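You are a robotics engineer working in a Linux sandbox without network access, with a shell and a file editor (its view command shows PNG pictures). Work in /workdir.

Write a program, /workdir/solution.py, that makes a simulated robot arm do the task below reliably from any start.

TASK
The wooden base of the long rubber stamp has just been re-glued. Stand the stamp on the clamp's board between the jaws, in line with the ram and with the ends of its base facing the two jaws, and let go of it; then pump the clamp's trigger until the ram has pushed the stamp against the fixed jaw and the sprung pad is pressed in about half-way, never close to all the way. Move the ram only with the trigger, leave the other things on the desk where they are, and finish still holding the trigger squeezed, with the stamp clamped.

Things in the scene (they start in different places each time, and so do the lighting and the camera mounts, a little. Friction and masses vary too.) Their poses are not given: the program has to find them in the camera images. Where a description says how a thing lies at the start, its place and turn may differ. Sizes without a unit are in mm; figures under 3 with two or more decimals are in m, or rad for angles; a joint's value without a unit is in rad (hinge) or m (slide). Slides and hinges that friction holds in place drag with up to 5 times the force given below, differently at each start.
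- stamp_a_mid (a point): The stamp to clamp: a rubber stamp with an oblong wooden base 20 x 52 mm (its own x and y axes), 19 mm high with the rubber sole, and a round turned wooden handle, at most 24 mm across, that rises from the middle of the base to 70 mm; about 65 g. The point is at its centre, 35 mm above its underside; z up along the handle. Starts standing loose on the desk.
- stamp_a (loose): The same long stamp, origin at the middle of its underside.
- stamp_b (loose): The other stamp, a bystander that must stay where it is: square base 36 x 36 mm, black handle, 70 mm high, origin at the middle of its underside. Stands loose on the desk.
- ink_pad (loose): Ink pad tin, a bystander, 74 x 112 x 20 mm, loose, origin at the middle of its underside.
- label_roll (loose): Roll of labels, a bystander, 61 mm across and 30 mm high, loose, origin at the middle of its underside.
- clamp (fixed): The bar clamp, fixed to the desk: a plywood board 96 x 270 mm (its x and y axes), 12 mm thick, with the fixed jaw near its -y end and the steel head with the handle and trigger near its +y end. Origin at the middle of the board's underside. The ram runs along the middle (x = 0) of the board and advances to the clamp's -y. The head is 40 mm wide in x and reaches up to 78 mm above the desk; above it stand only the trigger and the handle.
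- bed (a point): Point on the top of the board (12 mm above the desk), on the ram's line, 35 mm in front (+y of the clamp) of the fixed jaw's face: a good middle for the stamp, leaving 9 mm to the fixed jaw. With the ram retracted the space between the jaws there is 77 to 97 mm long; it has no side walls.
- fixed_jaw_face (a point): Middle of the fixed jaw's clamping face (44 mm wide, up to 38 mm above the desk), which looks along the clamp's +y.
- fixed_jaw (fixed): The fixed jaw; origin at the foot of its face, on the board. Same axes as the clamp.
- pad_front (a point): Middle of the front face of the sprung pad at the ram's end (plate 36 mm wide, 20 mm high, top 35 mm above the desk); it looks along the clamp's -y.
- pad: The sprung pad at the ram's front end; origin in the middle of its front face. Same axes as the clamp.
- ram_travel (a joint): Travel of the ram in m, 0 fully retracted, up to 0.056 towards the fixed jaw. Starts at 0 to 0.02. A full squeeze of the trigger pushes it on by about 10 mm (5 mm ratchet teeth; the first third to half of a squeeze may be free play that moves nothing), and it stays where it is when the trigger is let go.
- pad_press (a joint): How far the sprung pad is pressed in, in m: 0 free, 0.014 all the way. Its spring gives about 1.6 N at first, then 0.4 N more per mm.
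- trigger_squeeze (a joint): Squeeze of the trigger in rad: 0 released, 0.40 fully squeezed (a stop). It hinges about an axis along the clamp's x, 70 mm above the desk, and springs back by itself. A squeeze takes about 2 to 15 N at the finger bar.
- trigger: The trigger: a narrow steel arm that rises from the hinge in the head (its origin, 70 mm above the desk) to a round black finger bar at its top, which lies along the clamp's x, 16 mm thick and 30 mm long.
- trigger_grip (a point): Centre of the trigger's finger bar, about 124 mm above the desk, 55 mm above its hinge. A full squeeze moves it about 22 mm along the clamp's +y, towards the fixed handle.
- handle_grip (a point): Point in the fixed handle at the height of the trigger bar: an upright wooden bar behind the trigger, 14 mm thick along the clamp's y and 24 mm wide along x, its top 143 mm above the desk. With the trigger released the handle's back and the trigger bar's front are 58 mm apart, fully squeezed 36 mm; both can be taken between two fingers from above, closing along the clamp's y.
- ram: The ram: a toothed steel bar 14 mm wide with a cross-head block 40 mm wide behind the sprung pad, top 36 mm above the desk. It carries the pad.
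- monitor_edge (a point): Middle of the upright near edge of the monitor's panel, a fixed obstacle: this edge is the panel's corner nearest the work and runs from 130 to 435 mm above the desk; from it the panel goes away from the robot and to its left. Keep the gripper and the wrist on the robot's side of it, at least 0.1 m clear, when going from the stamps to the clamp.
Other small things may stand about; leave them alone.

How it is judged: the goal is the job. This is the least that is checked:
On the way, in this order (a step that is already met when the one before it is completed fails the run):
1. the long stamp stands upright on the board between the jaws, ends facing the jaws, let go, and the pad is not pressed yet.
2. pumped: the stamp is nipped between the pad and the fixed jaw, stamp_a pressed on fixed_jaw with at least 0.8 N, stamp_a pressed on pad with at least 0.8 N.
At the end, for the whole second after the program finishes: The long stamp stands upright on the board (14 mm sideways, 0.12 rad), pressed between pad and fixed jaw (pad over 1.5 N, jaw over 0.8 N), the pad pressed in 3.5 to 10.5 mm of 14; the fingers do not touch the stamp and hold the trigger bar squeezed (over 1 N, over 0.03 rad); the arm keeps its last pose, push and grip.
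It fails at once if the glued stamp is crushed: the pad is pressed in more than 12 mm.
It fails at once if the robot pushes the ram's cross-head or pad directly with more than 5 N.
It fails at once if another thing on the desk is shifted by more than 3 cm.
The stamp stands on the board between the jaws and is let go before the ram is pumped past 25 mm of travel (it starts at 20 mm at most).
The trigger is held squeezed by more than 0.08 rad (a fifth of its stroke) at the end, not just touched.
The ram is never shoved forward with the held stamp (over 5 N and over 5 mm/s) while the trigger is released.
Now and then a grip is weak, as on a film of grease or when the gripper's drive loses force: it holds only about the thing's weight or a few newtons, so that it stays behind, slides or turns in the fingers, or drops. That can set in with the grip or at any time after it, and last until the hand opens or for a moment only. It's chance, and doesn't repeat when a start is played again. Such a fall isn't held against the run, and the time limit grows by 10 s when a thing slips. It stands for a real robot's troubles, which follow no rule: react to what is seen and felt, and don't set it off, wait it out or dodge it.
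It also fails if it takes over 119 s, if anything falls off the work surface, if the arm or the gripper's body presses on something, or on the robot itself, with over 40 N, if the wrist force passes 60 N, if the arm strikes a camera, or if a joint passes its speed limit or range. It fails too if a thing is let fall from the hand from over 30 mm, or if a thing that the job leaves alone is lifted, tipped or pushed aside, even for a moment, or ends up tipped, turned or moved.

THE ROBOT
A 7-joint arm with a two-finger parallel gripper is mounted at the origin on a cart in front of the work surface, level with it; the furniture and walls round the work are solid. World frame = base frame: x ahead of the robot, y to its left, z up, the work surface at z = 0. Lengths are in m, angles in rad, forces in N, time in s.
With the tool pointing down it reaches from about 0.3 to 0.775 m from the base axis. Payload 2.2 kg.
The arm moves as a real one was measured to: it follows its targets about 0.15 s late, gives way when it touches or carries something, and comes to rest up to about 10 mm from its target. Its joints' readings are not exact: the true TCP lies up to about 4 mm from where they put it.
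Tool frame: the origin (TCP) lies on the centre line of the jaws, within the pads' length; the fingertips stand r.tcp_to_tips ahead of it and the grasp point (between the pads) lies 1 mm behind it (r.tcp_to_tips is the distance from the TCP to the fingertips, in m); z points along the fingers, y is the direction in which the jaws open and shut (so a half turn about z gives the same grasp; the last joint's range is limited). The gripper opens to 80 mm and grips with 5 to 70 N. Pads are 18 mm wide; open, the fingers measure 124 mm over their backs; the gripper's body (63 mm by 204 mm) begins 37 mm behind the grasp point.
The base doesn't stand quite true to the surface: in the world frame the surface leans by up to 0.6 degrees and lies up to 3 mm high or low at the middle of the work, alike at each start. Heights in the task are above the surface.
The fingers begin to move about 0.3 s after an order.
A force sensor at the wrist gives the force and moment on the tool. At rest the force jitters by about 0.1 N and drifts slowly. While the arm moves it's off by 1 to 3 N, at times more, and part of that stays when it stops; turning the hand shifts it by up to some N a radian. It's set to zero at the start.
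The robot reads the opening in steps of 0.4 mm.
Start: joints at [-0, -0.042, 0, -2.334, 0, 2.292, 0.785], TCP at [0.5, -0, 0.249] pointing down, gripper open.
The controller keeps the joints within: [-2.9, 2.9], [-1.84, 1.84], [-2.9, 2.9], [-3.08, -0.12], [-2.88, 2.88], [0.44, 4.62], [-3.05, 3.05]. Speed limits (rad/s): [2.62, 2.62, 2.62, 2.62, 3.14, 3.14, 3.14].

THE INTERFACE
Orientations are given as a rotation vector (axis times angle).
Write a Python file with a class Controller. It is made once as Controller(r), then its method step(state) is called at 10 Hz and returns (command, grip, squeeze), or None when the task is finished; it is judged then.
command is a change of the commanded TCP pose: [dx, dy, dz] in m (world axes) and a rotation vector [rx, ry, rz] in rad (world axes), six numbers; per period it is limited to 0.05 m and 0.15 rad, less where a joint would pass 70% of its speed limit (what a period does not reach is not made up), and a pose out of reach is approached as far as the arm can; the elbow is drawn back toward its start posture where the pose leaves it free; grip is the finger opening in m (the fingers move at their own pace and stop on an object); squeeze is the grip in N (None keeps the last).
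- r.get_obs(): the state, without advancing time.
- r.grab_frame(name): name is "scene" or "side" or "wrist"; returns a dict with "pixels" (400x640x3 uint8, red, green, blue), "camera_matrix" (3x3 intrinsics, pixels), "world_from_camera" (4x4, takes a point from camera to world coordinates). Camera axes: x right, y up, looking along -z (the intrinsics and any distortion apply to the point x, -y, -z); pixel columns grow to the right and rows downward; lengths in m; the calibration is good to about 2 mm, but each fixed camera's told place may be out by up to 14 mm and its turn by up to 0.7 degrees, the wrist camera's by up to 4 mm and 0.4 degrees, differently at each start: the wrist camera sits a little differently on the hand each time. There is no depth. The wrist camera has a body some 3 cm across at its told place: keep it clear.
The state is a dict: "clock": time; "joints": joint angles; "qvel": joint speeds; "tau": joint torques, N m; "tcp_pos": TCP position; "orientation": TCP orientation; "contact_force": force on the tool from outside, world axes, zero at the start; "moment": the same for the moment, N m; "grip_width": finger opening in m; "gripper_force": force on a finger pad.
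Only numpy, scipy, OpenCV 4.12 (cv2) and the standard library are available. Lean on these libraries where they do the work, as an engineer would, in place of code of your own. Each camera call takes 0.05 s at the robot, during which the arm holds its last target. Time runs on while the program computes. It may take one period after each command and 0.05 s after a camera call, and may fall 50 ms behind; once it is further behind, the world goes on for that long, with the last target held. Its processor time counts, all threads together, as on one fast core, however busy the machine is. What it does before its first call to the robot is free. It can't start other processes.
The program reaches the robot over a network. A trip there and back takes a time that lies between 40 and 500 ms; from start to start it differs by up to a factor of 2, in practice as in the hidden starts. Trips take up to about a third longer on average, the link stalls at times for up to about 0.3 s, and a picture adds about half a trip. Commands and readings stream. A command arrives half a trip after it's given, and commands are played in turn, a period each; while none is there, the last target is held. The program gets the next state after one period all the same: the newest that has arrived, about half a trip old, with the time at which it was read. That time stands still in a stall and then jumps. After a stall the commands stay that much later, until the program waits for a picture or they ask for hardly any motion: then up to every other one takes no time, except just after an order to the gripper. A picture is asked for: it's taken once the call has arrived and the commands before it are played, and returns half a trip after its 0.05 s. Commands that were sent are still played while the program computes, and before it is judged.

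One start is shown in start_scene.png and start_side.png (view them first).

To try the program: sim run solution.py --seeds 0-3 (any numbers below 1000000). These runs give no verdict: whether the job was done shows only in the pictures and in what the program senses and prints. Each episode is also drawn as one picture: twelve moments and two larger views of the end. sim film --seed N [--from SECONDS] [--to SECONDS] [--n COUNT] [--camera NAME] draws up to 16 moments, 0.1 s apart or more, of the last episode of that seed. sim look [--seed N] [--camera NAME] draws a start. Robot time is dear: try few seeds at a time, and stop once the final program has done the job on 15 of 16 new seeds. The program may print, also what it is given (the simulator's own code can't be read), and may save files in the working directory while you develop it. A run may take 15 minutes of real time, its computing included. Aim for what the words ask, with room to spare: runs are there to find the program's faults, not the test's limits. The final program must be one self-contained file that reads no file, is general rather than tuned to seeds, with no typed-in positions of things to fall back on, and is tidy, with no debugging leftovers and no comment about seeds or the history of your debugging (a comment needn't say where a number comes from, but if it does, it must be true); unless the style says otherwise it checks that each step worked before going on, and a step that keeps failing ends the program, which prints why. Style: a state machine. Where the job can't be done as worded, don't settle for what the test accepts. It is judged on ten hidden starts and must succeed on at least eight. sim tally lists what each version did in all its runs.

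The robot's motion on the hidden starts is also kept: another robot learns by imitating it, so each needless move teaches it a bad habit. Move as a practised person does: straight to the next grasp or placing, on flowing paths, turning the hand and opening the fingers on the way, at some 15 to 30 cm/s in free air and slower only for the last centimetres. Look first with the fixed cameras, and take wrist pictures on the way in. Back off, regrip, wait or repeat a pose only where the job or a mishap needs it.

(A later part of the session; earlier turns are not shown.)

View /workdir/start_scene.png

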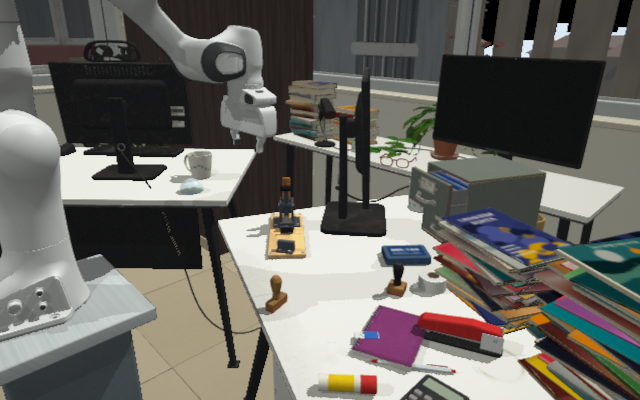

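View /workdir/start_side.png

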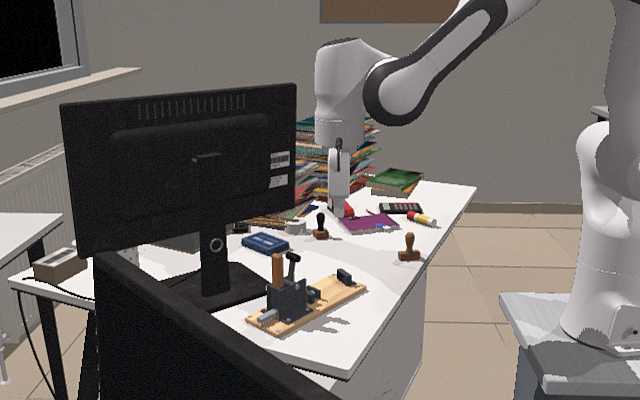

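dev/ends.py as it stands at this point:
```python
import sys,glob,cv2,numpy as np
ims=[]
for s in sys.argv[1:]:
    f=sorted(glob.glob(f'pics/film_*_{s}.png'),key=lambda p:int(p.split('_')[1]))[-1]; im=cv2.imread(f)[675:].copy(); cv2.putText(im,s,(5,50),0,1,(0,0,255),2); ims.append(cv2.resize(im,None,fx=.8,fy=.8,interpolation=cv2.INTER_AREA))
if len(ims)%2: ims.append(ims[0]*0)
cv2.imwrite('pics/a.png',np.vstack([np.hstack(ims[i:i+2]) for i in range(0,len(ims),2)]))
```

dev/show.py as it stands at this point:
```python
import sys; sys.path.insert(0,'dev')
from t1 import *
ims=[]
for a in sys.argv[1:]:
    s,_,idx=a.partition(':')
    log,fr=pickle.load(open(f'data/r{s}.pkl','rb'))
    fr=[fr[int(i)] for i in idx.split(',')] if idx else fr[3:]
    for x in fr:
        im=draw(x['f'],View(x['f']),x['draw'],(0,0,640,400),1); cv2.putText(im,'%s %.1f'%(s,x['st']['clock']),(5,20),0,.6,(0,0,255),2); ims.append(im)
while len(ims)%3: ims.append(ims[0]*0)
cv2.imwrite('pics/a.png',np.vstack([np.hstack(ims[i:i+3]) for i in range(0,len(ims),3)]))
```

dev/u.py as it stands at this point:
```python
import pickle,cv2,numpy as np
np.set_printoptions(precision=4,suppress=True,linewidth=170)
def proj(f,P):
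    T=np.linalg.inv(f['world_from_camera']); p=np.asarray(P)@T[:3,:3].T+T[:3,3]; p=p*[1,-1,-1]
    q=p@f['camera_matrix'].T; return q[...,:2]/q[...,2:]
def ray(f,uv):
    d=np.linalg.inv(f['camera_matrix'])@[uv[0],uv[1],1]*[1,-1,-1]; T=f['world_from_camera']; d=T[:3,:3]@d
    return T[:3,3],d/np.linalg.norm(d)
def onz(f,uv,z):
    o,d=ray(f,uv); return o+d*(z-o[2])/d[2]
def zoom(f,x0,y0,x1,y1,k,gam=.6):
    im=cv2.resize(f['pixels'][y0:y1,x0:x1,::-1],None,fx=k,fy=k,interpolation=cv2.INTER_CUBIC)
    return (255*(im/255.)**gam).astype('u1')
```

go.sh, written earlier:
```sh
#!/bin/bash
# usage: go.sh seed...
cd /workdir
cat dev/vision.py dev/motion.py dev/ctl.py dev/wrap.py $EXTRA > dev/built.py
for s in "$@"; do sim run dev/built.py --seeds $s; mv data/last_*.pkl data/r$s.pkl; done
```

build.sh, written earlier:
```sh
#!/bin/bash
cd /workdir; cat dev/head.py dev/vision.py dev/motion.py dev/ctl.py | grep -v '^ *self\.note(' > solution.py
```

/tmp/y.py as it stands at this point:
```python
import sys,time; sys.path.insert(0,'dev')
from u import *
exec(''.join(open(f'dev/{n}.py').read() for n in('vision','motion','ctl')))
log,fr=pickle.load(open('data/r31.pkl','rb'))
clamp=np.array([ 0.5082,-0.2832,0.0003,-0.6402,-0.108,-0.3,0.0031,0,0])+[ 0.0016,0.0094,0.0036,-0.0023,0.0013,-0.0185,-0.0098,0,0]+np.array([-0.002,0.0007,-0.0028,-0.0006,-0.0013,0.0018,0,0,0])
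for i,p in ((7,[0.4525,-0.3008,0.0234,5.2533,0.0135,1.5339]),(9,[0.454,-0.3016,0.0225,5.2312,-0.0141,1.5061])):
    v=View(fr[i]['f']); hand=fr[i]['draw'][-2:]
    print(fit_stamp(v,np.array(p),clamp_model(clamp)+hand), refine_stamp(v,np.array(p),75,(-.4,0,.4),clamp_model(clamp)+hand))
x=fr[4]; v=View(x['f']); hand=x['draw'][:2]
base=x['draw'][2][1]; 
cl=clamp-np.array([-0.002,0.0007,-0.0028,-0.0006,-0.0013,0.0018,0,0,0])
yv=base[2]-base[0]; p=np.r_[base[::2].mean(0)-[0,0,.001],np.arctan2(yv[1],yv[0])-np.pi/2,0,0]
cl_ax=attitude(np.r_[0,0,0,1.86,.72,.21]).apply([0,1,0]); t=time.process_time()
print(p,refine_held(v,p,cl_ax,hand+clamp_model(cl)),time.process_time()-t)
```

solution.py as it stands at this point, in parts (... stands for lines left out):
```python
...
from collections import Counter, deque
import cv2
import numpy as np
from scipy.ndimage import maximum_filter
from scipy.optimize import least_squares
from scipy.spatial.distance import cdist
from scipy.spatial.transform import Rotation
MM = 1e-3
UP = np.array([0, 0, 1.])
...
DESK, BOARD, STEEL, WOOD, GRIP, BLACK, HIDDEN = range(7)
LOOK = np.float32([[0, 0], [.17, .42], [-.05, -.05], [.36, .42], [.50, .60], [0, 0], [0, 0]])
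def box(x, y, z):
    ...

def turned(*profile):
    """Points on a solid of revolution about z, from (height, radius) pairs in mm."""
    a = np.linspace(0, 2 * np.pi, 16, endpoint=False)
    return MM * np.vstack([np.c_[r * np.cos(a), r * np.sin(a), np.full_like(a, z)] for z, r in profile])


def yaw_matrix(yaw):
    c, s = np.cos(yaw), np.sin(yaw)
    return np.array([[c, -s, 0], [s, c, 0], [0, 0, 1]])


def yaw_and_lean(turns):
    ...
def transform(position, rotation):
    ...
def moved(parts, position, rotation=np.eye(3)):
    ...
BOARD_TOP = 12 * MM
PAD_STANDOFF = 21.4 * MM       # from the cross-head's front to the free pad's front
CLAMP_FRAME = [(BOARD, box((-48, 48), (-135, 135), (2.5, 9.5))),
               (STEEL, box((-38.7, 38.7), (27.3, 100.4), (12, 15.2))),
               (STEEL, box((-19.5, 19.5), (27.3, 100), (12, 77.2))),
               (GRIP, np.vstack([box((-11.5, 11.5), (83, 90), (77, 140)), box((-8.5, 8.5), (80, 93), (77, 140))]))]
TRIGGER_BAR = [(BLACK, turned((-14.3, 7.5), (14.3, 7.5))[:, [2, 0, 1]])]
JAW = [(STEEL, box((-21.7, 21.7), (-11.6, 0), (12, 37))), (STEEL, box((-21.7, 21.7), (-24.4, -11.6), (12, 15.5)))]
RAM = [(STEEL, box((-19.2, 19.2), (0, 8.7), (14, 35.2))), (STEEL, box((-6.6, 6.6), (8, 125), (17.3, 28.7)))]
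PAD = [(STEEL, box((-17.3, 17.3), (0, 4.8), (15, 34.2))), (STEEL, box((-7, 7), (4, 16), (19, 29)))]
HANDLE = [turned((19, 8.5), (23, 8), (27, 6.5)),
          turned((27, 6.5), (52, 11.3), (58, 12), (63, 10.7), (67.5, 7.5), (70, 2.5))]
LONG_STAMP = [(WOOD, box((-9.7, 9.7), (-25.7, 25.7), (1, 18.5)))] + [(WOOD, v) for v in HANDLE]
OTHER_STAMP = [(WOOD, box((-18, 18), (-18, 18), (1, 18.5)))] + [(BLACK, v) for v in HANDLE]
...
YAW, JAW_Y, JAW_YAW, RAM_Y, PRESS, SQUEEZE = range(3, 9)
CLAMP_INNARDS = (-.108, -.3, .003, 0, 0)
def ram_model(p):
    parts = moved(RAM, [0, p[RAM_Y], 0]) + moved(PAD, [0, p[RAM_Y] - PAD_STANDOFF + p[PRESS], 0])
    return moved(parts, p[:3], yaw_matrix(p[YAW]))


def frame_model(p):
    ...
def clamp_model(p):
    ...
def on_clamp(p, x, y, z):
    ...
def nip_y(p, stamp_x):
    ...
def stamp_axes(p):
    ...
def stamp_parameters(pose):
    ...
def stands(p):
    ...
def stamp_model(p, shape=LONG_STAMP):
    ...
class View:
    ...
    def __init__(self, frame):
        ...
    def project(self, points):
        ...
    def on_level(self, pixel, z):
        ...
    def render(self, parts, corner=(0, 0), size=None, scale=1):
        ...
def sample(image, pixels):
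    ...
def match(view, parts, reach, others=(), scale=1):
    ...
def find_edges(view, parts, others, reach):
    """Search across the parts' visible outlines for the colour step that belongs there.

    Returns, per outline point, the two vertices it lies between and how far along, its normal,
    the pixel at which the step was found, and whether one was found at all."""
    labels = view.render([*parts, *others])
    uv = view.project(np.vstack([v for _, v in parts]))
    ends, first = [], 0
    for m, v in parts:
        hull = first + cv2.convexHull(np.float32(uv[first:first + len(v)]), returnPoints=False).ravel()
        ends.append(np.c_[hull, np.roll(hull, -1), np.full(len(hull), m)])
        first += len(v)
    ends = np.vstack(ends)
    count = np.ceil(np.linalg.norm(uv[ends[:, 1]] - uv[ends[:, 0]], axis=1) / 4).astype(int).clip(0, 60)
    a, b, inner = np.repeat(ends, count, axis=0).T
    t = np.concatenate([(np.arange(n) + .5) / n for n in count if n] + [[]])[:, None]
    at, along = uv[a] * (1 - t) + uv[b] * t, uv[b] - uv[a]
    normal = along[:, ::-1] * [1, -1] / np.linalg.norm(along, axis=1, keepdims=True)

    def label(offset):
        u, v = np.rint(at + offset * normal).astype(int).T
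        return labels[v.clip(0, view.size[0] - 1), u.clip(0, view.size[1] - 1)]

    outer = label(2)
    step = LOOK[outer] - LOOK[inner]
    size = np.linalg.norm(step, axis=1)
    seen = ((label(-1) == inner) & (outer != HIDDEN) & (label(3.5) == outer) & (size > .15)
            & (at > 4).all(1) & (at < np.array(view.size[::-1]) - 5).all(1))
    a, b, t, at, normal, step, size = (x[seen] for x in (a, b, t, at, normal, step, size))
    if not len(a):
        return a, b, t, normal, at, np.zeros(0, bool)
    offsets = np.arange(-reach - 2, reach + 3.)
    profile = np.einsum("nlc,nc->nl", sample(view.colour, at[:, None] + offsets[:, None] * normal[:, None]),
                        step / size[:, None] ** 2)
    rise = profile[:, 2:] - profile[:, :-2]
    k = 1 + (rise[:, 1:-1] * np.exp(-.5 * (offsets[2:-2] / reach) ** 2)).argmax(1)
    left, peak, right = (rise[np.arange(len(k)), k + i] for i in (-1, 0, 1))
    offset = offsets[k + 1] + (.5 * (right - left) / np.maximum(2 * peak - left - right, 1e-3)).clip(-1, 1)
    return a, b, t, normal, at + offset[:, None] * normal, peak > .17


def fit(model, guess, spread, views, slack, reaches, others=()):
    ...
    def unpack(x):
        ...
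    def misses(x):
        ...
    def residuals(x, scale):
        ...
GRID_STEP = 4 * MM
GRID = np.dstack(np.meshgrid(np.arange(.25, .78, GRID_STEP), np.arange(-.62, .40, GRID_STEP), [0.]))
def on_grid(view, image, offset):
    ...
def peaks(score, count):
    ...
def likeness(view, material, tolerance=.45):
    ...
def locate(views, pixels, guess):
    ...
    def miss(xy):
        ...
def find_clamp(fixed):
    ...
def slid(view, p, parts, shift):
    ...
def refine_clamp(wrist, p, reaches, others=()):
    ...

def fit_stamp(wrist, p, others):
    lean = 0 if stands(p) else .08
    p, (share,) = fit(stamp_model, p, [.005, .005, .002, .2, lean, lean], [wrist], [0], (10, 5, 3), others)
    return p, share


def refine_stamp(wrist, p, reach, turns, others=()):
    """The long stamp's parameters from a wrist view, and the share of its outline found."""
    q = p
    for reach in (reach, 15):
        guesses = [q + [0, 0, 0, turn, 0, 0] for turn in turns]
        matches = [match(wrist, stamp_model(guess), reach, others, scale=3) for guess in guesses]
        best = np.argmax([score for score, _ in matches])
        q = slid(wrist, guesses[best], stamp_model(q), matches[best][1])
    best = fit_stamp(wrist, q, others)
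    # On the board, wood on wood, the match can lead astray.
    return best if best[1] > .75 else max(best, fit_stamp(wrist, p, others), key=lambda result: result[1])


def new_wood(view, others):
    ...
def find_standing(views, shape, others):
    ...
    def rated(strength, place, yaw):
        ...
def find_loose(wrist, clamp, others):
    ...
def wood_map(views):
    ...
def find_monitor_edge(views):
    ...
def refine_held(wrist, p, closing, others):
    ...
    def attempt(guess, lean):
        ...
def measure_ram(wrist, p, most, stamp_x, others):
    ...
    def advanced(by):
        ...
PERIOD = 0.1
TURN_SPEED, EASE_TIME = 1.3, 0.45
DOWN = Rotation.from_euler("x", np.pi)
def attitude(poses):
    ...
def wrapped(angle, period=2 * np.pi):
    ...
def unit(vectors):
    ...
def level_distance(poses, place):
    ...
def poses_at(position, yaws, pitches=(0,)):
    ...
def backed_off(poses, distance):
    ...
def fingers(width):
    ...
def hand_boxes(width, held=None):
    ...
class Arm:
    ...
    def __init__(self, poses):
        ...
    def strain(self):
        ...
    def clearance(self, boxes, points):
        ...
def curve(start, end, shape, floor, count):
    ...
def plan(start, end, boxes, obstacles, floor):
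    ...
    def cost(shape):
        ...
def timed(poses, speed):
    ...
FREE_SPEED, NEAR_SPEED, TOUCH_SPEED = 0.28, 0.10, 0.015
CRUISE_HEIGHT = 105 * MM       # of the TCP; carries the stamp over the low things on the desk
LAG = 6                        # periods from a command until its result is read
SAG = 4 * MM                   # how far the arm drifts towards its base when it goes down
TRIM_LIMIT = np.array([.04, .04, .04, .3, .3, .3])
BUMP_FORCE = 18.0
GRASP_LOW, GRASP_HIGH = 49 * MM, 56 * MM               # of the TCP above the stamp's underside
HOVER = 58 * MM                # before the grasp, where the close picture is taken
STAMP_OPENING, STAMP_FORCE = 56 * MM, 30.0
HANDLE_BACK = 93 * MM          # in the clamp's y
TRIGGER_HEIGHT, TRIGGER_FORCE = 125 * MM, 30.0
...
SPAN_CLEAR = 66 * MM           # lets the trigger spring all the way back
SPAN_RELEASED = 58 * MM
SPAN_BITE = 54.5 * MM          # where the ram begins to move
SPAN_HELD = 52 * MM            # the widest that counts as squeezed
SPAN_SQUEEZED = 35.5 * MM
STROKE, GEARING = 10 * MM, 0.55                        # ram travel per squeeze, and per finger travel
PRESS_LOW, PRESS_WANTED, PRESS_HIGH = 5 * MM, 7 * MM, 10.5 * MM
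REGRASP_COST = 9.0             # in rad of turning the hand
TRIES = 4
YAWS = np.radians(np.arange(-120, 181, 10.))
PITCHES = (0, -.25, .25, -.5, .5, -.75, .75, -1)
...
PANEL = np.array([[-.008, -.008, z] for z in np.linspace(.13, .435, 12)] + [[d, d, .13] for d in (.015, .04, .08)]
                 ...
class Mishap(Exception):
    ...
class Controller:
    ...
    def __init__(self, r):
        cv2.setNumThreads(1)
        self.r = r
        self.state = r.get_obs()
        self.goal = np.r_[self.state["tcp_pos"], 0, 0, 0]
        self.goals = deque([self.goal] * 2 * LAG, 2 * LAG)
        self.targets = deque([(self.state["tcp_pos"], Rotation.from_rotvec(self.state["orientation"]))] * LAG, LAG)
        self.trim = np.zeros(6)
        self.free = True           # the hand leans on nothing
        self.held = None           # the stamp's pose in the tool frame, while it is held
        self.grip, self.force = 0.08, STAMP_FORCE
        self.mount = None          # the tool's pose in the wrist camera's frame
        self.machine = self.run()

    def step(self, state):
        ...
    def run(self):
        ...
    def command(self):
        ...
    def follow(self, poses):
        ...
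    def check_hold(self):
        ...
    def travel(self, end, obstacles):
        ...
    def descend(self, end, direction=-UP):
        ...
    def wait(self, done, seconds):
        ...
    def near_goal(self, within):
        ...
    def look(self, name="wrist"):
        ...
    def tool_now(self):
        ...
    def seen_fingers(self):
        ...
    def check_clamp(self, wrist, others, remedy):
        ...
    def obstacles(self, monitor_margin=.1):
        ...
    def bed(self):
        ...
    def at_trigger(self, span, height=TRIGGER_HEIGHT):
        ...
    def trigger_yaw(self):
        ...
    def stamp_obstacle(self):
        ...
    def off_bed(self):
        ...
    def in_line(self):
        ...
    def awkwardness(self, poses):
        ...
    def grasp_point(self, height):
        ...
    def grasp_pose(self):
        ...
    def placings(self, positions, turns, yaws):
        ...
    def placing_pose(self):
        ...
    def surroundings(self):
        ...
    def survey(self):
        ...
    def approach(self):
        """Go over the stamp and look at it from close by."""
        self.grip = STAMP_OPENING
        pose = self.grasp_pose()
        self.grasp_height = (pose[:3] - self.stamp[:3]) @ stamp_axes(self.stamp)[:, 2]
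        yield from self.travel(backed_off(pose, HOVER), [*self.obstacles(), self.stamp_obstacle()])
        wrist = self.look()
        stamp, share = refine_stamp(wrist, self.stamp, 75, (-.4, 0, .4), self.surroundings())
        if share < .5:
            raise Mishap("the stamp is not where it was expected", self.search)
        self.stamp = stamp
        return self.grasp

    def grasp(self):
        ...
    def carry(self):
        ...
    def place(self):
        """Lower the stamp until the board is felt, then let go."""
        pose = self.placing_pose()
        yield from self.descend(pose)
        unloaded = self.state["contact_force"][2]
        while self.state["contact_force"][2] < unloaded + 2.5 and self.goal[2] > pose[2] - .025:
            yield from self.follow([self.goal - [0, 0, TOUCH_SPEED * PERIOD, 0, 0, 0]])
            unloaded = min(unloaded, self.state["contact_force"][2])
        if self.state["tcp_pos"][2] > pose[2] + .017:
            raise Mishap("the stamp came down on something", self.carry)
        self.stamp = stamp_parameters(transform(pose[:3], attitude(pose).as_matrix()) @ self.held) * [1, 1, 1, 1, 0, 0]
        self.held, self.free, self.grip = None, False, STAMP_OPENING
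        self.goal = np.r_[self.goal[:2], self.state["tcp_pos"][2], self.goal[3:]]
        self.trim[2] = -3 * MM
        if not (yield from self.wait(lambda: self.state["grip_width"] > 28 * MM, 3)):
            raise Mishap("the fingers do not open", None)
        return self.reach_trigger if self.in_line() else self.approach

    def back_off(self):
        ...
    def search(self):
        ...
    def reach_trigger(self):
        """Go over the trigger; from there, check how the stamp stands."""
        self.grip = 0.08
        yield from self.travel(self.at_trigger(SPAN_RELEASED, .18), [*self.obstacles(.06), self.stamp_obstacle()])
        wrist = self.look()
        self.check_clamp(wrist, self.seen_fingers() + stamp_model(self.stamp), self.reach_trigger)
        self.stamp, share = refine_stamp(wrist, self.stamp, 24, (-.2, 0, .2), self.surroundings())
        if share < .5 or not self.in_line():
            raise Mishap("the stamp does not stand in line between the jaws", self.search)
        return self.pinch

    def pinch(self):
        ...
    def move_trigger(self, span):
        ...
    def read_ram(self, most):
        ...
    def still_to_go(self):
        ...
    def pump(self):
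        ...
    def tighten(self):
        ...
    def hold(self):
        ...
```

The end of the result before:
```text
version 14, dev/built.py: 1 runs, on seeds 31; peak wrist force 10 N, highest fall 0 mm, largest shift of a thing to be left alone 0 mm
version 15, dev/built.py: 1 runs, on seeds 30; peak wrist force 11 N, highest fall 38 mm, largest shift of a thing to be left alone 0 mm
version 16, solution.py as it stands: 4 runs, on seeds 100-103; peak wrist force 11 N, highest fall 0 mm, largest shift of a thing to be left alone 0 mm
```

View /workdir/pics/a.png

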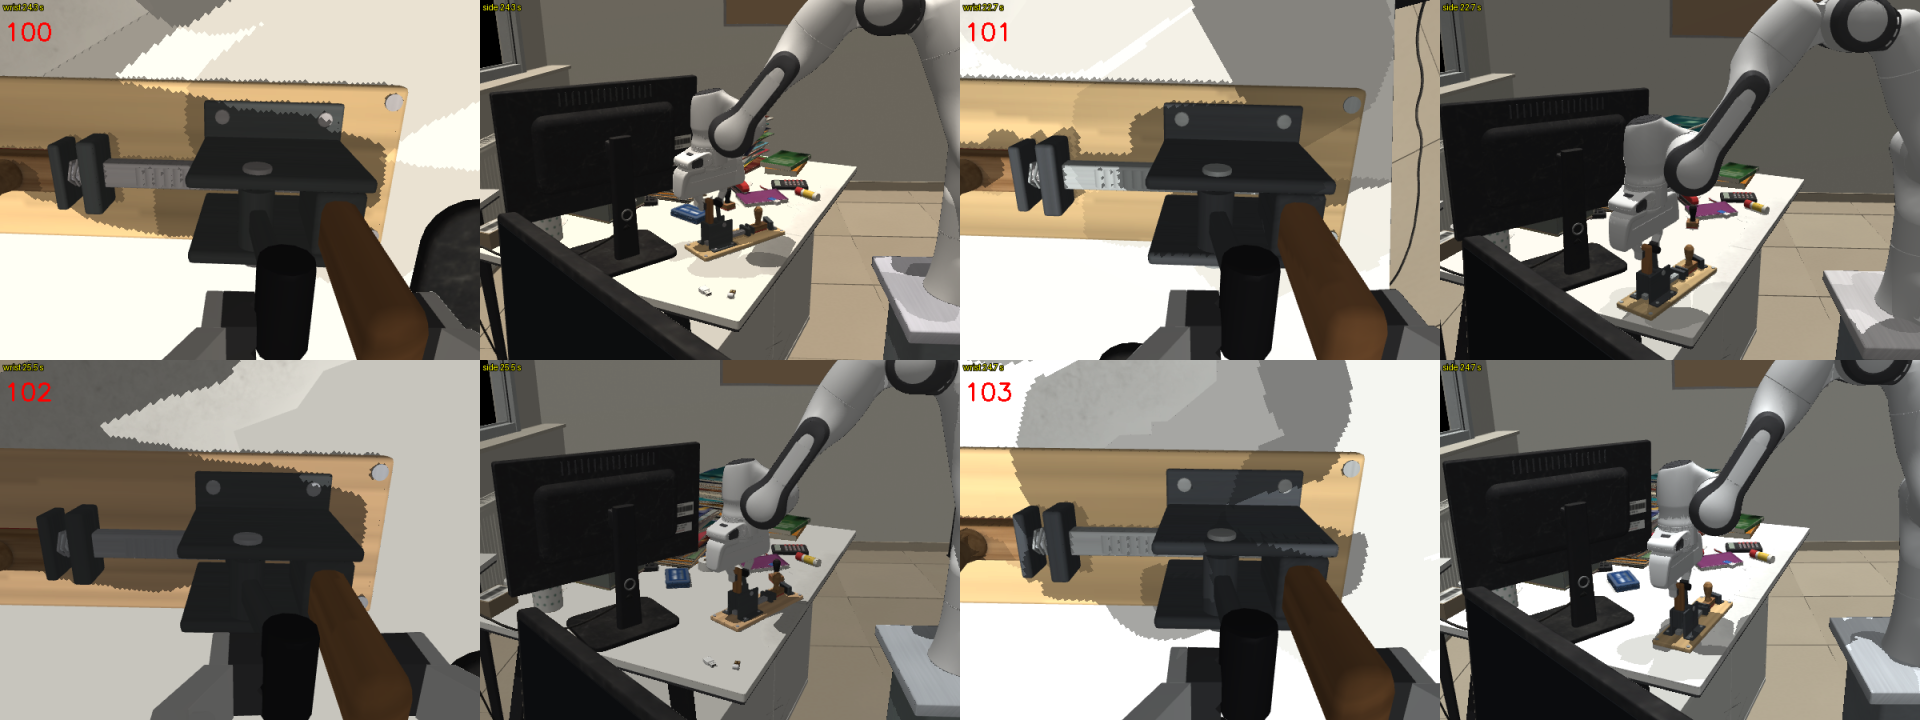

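```bash
cd /workdir; sim run solution.py --seeds 104-109 | grep -v '^  printed'; python3 dev/ends.py 104 105 106 107 108 109; sim tally | tail -1
```

View /workdir/pics/a.png

```text
seed 104: ran (27.05 s, 1.48 s of it while the program computed)
  peaks (forces smoothed over 0.04 s; joint_speed as a share of its limit): {'wrist_N': 10.18, 'joint_speed': 0.45}
    clamped: pad pressed in 7.0 mm, trigger held at 0.37 rad with 12 N
seed 105: ran (26.57 s, 1.27 s of it while the program computed)
  peaks (forces smoothed over 0.04 s; joint_speed as a share of its limit): {'wrist_N': 11.65, 'joint_speed': 0.51}
    clamped: pad pressed in 7.5 mm, trigger held at 0.41 rad with 27 N
seed 106: ran (26.45 s, 3.29 s of it while the program computed)
  peaks (forces smoothed over 0.04 s; joint_speed as a share of its limit): {'wrist_N': 7.11, 'joint_speed': 0.4}
    reach_trigger: the stamp does not stand in line between the jaws; going to search
    reach_trigger: the stamp does not stand in line between the jaws; going to search
    reach_trigger: the stamp does not stand in line between the jaws; going to search
    reach_trigger: the stamp does not stand in line between the jaws; giving up
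seed 107: ran (25.56 s, 1.42 s of it while the program computed)
  peaks (forces smoothed over 0.04 s; joint_speed as a share of its limit): {'wrist_N': 8.58, 'joint_speed': 0.31}
    clamped: pad pressed in 7.4 mm, trigger held at 0.37 rad with 11 N
seed 108: ran (27.73 s, 0.93 s of it while the program computed)
  peaks (forces smoothed over 0.04 s; joint_speed as a share of its limit): {'wrist_N': 8.2, 'joint_speed': 0.43}
    clamped: pad pressed in 7.0 mm, trigger held at 0.22 rad with 14 N
seed 109: ran (24.17 s, 1.0 s of it while the program computed)
  peaks (forces smoothed over 0.04 s; joint_speed as a share of its limit): {'wrist_N': 14.0, 'joint_speed': 0.42}
    clamped: pad pressed in 8.3 mm, trigger held at 0.39 rad with 10 N
seed 104 drawn, picture: /workdir/pics/film_73_104.png
seed 105 drawn, picture: /workdir/pics/film_73_105.png
seed 106 drawn, picture: /workdir/pics/film_73_106.png
seed 107 drawn, picture: /workdir/pics/film_73_107.png
seed 108 drawn, picture: /workdir/pics/film_73_108.png
seed 109 drawn, picture: /workdir/pics/film_73_109.png
6 run
version 16, solution.py as it stands: 10 runs, on seeds 100-109; peak wrist force 14 N, highest fall 0 mm, largest shift of a thing to be left alone 0 mm
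```

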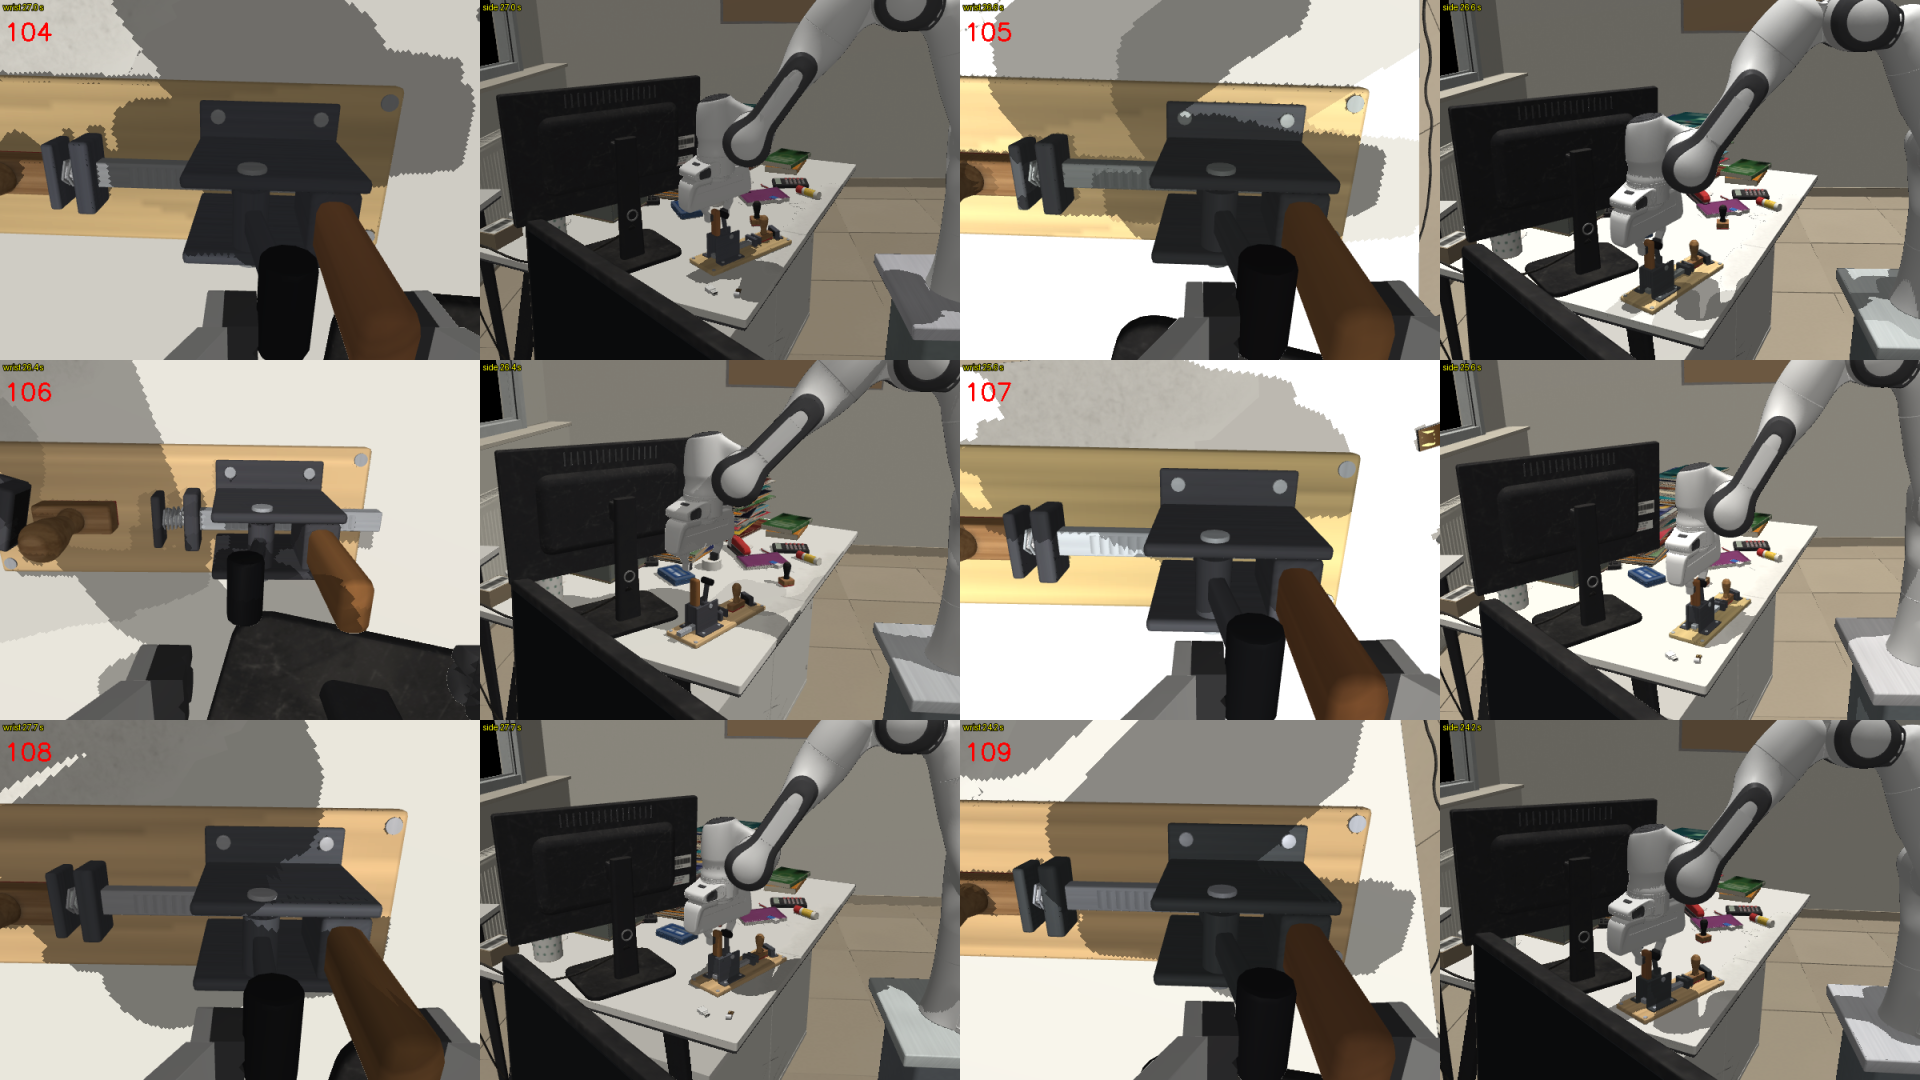

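```bash
cd /workdir; dev/go.sh 106 | cut -c1-170; python3 dev/show.py 106:3,4,5,6,7,8
```

View /workdir/pics/a.png

```text
seed 106: ran (25.41 s, 2.17 s of it while the program computed)
  peaks (forces smoothed over 0.04 s; joint_speed as a share of its limit): {'wrist_N': 6.72, 'joint_speed': 0.4}
  printed:
    0.0 survey
    1.1 [ 0.5395 -0.1223  0.     -0.6446] [ 0.5398 -0.1254  0.0007 -0.645  -0.108  -0.3108  0.0076  0.      0.    ] 0.8662
    1.1 [ 0.61  -0.308  0.   ] [ 0.3555 -0.3807] 1.619 [ 0.4511 -0.3606  0.      2.3562  0.      0.    ] 1.5415
    1.1 approach
    1.1 path 0.4116 0.3903 0.2484 [0.2024 0.1923 0.1673 0.1144 0.1006 0.0928 0.0823] [0.0993 0.0555 0.0823 0.1031 0.0342]
    4.6 [ 0.4499 -0.3618  0.0007  2.4247  0.      0.    ] 0.9231 [ 0.4511 -0.3606  0.107   1.0472  0.      0.    ]
    4.6 grasp
    6.7 [0.0015 0.0001 0.0031] 0.0223
    6.7 carry
    6.7 path 0.2707 0.1968 0.1148 [0.084  0.0901 0.0965 0.0947 0.0851 0.0685 0.0647] [0.0517 0.0302 0.0647 0.0186]
    8.6 [ 0.0004  0.0006  0.0023  0.0016  0.0016  0.0024 -0.0007  0.      0.    ] 0.8314
    8.6 [-0.0003  0.0001 -0.0005 -0.0086  0.0055 -0.01  ] 0.875 0.0219
    8.6 place
    10.3 [ 0.0004 -0.0004 -0.0027] -0.012 10.3973 -1.4697
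    11.2 in line 0.0 0.0 0.0
    11.2 reach_trigger
    11.2 path 0.2109 0.1784 0.1894 [0.0629 0.0654 0.0721 0.1019 0.1314 0.1373 0.1374] [0.019  0.2028 0.0629 0.0282 0.0178]
    13.5 [ 0.0001  0.0004 -0.0003  0.0002 -0.0013 -0.0129 -0.0004  0.      0.    ] 0.8226
    13.5 0.4302
    reach_trigger: the stamp does not stand in line between the jaws; going to search
    13.5 search
    13.5 path 0.1449 0.1343 0.2005 [0.1374 0.1364 0.1323 0.1283 0.1275 0.1197 0.1191] [0.0312 0.194  0.1191 0.1212 0.0857]
    15.3 [ 0.4985 -0.1793  0.0135  2.4935  0.      0.    ] 0.8953
    15.3 in line -0.0006 0.0027 -0.0048
    15.3 reach_trigger
    15.3 path 0.1405 0.1346 0.1935 [0.1191 0.1188 0.1182 0.1241 0.1239 0.1312 0.1377] [0.031  0.194  0.1181 0.1212 0.0868]
    16.9 [-0.0001 -0.0001  0.0004 -0.0001 -0.0002  0.0101  0.0002  0.      0.    ] 0.8168
    16.9 0.4828
    reach_trigger: the stamp does not stand in line between the jaws; going to search
    16.9 search
    16.9 path 0.1457 0.1351 0.2004 [0.1377 0.1366 0.1322 0.1279 0.1268 0.1188 0.1182] [0.0308 0.1938 0.1182 0.1208 0.0876]
    18.7 [ 0.4984 -0.1794  0.0141  2.492   0.      0.    ] 0.875
    18.7 in line -0.0006 0.0029 -0.0063
    18.7 reach_trigger
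    18.7 path 0.1408 0.1349 0.1938 [0.1182 0.1179 0.1175 0.1237 0.1238 0.1311 0.1376] [0.031  0.1938 0.1173 0.1208 0.0862]
    20.5 [-0.      0.      0.0001 -0.0001 -0.      0.001   0.      0.      0.    ] 0.8198
    20.5 0.4444
    reach_trigger: the stamp does not stand in line between the jaws; going to search
    20.5 search
    20.5 path 0.1454 0.1348 0.2006 [0.1376 0.1366 0.1323 0.128  0.127  0.1191 0.1185] [0.031  0.1939 0.1185 0.1208 0.0866]
    22.2 [ 0.4985 -0.1793  0.014   2.4798  0.      0.    ] 0.875
    22.2 in line -0.0005 0.003 -0.0183
    22.2 reach_trigger
    22.2 path 0.1407 0.1348 0.1938 [0.1185 0.1182 0.1177 0.1238 0.1238 0.1311 0.1376] [0.031  0.1939 0.1175 0.1208 0.0863]
    23.9 [ 0.      0.     -0.0001  0.     -0.      0.0043 -0.0001  0.      0.    ] 0.8241
    23.9 0.4831
    reach_trigger: the stamp does not stand in line between the jaws; giving up
seed 106 drawn, picture: /workdir/pics/film_74_106.png
1 run
```

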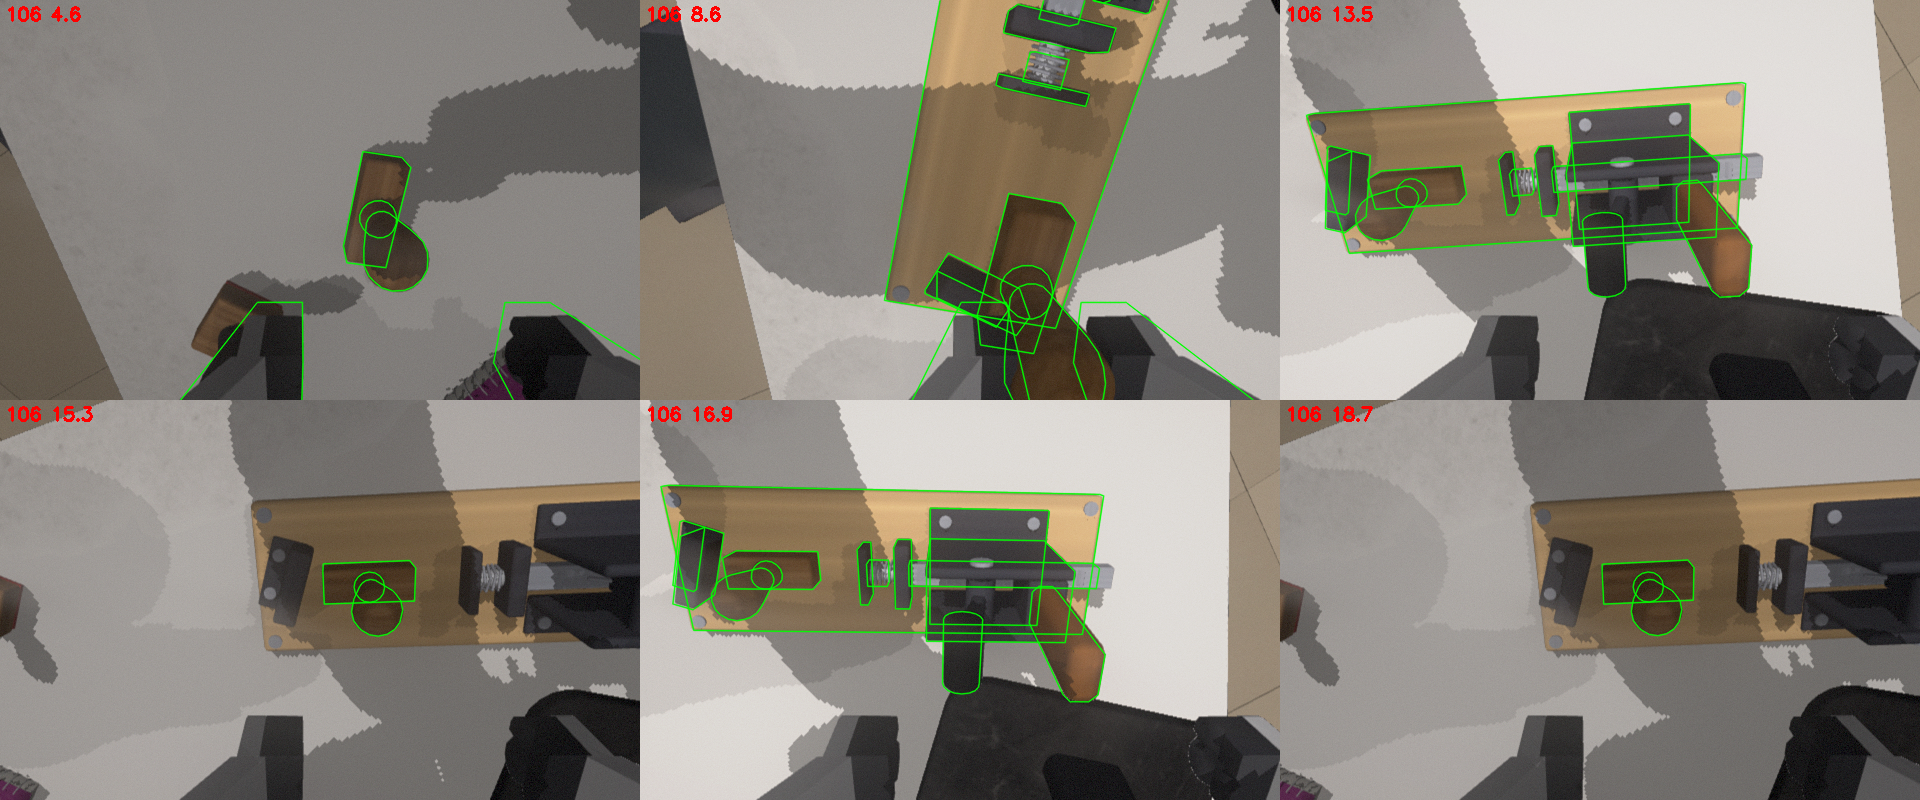

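```bash
cd /workdir; export OPENBLAS_NUM_THREADS=1; cat > /tmp/z.py <<'E'
import sys,time,glob; sys.path.insert(0,'dev')
from u import *
src=''.join(open(f'dev/{n}.py').read() for n in('vision','motion','ctl'))
V={}
for name,(a,b) in dict(base=('',''),thr=('peak > .17','peak > .12'),
  l3=("    rise = profile[:, 2:] - profile[:, :-2]\n","    profile += 0.5*((inner==WOOD)&(outer==BOARD))[seen][:,None]*sample(view.light, at[:, None] + offsets[:, None] * normal[:, None])\n    rise = profile[:, 2:] - profile[:, :-2]\n"),
  l6=("    rise = profile[:, 2:] - profile[:, :-2]\n","    profile += 1.0*((inner==WOOD)&(outer==BOARD))[seen][:,None]*sample(view.light, at[:, None] + offsets[:, None] * normal[:, None])\n    rise = profile[:, 2:] - profile[:, :-2]\n")).items():
    g={}; exec(src.replace(a,b) if a else src,g); V[name]=g
for f in sorted(glob.glob('data/r*.pkl')):
    log,fr=pickle.load(open(f,'rb'))
    for i,x in enumerate(fr):
        d=x.get('draw',[])
        if len(d)==14 and d[0][0]==3 and d[3][0]==1:
            base=d[0][1]; yv=base[2]-base[0]; p=np.r_[base[::2].mean(0)-[0,0,.001],np.arctan2(yv[1],yv[0])-np.pi/2,0,0]
            out=[]
            for n,g in V.items():
                v=g['View'](x['f']); q,s=g['refine_stamp'](v,p+[.001,-.001,0,.03,0,0],24,(-.2,0,.2),d[3:])
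                bad=max(g['fit_stamp'](v,p+np.r_[g['yaw_matrix'](p[3])@o,t,0,0],d[3:])[1] for o,t in (([.03,0,0],0),([-.03,0,0],0),([0,0,0],1.57)))
                out.append('%s %.2f (%.1f %.2f) bad %.2f'%(n,s,1000*np.linalg.norm((q-p)[:2]),q[3]-p[3],bad))
            print(f[6:-4],i,' | '.join(out))
E
python3 /tmp/z.py
```

```text
0 5 base 0.93 (0.1 -0.00) bad 0.34 | thr 0.96 (0.2 -0.00) bad 0.37 | l3 0.96 (0.2 -0.00) bad 0.41 | l6 0.96 (0.2 -0.00) bad 0.49
1 5 base 0.89 (0.4 -0.00) bad 0.33 | thr 0.89 (0.4 -0.00) bad 0.36 | l3 0.91 (0.3 -0.00) bad 0.42 | l6 0.91 (0.3 -0.00) bad 0.54
106 5 base 0.41 (0.1 -0.00) bad 0.12 | thr 0.71 (0.1 0.01) bad 0.25 | l3 0.87 (0.2 0.02) bad 0.20 | l6 0.89 (0.3 0.02) bad 0.24
106 7 base 0.48 (0.2 -0.00) bad 0.13 | thr 0.59 (0.3 0.01) bad 0.15 | l3 0.68 (0.4 0.00) bad 0.14 | l6 0.85 (0.3 0.00) bad 0.21
106 9 base 0.45 (0.1 -0.00) bad 0.13 | thr 0.61 (0.2 0.01) bad 0.16 | l3 0.65 (0.2 0.00) bad 0.12 | l6 0.83 (0.2 0.01) bad 0.21
106 11 base 0.49 (0.1 0.00) bad 0.13 | thr 0.58 (0.1 0.00) bad 0.11 | l3 0.66 (0.2 0.00) bad 0.13 | l6 0.88 (0.2 0.00) bad 0.27
12 5 base 0.90 (0.3 -0.00) bad 0.33 | thr 0.90 (0.3 -0.00) bad 0.41 | l3 0.93 (0.3 -0.00) bad 0.40 | l6 0.94 (0.3 -0.00) bad 0.54
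14 5 base 0.96 (0.1 0.00) bad 0.33 | thr 0.96 (0.0 0.00) bad 0.33 | l3 0.97 (0.1 -0.00) bad 0.43 | l6 0.97 (0.1 -0.00) bad 0.42
2 5 base 0.90 (0.2 0.00) bad 0.39 | thr 0.90 (0.2 0.00) bad 0.42 | l3 0.90 (0.3 -0.00) bad 0.48 | l6 0.90 (0.3 -0.00) bad 0.53
20 7 base 0.89 (0.2 0.00) bad 0.35 | thr 0.89 (0.2 0.00) bad 0.36 | l3 0.90 (0.2 0.00) bad 0.40 | l6 0.88 (0.3 0.00) bad 0.44
25 7 base 0.98 (0.2 -0.00) bad 0.38 | thr 0.98 (0.2 -0.00) bad 0.39 | l3 0.98 (0.2 0.00) bad 0.43 | l6 0.98 (0.2 0.00) bad 0.51
27 6 base 0.88 (0.0 0.00) bad 0.35 | thr 0.88 (0.0 0.00) bad 0.38 | l3 0.89 (0.1 0.00) bad 0.40 | l6 0.89 (0.2 0.00) bad 0.44
29 5 base 0.73 (0.4 0.00) bad 0.26 | thr 0.74 (0.4 0.00) bad 0.30 | l3 0.83 (0.5 -0.01) bad 0.35 | l6 0.87 (0.5 -0.01) bad 0.39
30 8 base 0.82 (0.5 -0.00) bad 0.25 | thr 0.82 (0.5 -0.00) bad 0.28 | l3 0.82 (0.6 -0.00) bad 0.29 | l6 0.82 (0.6 -0.00) bad 0.32
31 5 base 0.80 (0.5 -0.00) bad 0.33 | thr 0.80 (0.5 -0.00) bad 0.36 | l3 0.89 (0.5 -0.00) bad 0.44 | l6 0.89 (0.5 -0.00) bad 0.49
4 5 base 0.90 (0.0 0.00) bad 0.37 | thr 0.90 (0.0 0.00) bad 0.38 | l3 0.91 (0.1 -0.00) bad 0.43 | l6 0.94 (0.2 -0.00) bad 0.44
5 14 base 0.88 (0.2 -0.00) bad 0.37 | thr 0.89 (0.2 -0.00) bad 0.38 | l3 0.93 (0.2 -0.00) bad 0.43 | l6 0.93 (0.2 -0.00) bad 0.46
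6 5 base 0.87 (0.1 0.00) bad 0.34 | thr 0.87 (0.1 0.00) bad 0.43 | l3 0.91 (0.2 0.00) bad 0.45 | l6 0.93 (0.3 0.00) bad 0.44
```

```bash
cd /workdir; export OPENBLAS_NUM_THREADS=1; python3 - <<'E'
def rep(f,*pairs):
    s=open(f).read()
    for a,b in pairs:
        assert s.count(a)==1,a
        s=s.replace(a,b)
    open(f,'w').write(s)
rep('dev/vision.py',
("""    profile = np.einsum("nlc,nc->nl", sample(view.colour, at[:, None] + offsets[:, None] * normal[:, None]),
                        step / size[:, None] ** 2)
""","""    across = at[:, None] + offsets[:, None] * normal[:, None]
    profile = np.einsum("nlc,nc->nl", sample(view.colour, across), step / size[:, None] ** 2)
    # A stamp is much like the board in colour, but darker.
    profile += .6 * ((inner == WOOD) & (outer == BOARD))[seen, None] * sample(view.light, across)
"""))
rep('dev/ctl.py',
("""        self.stamp, share = refine_stamp(wrist, self.stamp, 24, (-.2, 0, .2), self.surroundings())
        self.note(share, ('draw', stamp_model(self.stamp) + clamp_model(self.clamp)))
        if share < .5 or not self.in_line():
""","""        stamp, share = refine_stamp(wrist, self.stamp, 24, (-.2, 0, .2), self.surroundings())
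        self.note(share, ('draw', stamp_model(stamp) + clamp_model(self.clamp)))
        if share > .55:
            self.stamp, self.stamp_seen = stamp, True
        if not (self.stamp_seen and self.in_line()):
"""),
("""        self.stamp = stamp
        return self.reach_trigger if""","""        self.stamp, self.stamp_seen = stamp, True
        return self.reach_trigger if"""),
("""        self.held, self.free, self.grip = None, False, STAMP_OPENING
""","""        self.held, self.stamp_seen, self.free, self.grip = None, False, False, STAMP_OPENING
"""),
("""        self.grip, self.force = 0.08, STAMP_FORCE
""","""        self.stamp_seen = False    # since it was last let go
        self.grip, self.force = 0.08, STAMP_FORCE
"""))
E
dev/build.sh; python3 /tmp/z.py | cut -d'|' -f1;  sim run solution.py --seeds 106 | grep -v '^  printed'
```

```text
0 5 base 0.96 (0.2 -0.00) bad 0.45 
1 5 base 0.90 (0.3 -0.00) bad 0.43 
106 5 base 0.89 (0.3 0.02) bad 0.23 
106 7 base 0.72 (0.4 0.00) bad 0.13 
106 9 base 0.69 (0.3 0.00) bad 0.12 
106 11 base 0.68 (0.3 -0.00) bad 0.13 
12 5 base 0.93 (0.3 -0.00) bad 0.46 
14 5 base 0.97 (0.1 -0.00) bad 0.41 
2 5 base 0.90 (0.3 -0.00) bad 0.51 
20 7 base 0.88 (0.2 0.00) bad 0.41 
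25 7 base 0.98 (0.2 0.00) bad 0.45 
27 6 base 0.89 (0.1 0.00) bad 0.42 
29 5 base 0.84 (0.5 -0.01) bad 0.34 
30 8 base 0.82 (0.6 -0.00) bad 0.30 
31 5 base 0.89 (0.5 -0.00) bad 0.47 
4 5 base 0.92 (0.1 -0.00) bad 0.42 
5 14 base 0.93 (0.2 -0.00) bad 0.43 
6 5 base 0.91 (0.2 0.00) bad 0.42 
seed 106: ran (25.66 s, 0.96 s of it while the program computed)
  peaks (forces smoothed over 0.04 s; joint_speed as a share of its limit): {'wrist_N': 9.64, 'joint_speed': 0.41}
    clamped: pad pressed in 7.0 mm, trigger held at 0.20 rad with 15 N
seed 106 drawn, picture: /workdir/pics/film_75_106.png
1 run
```

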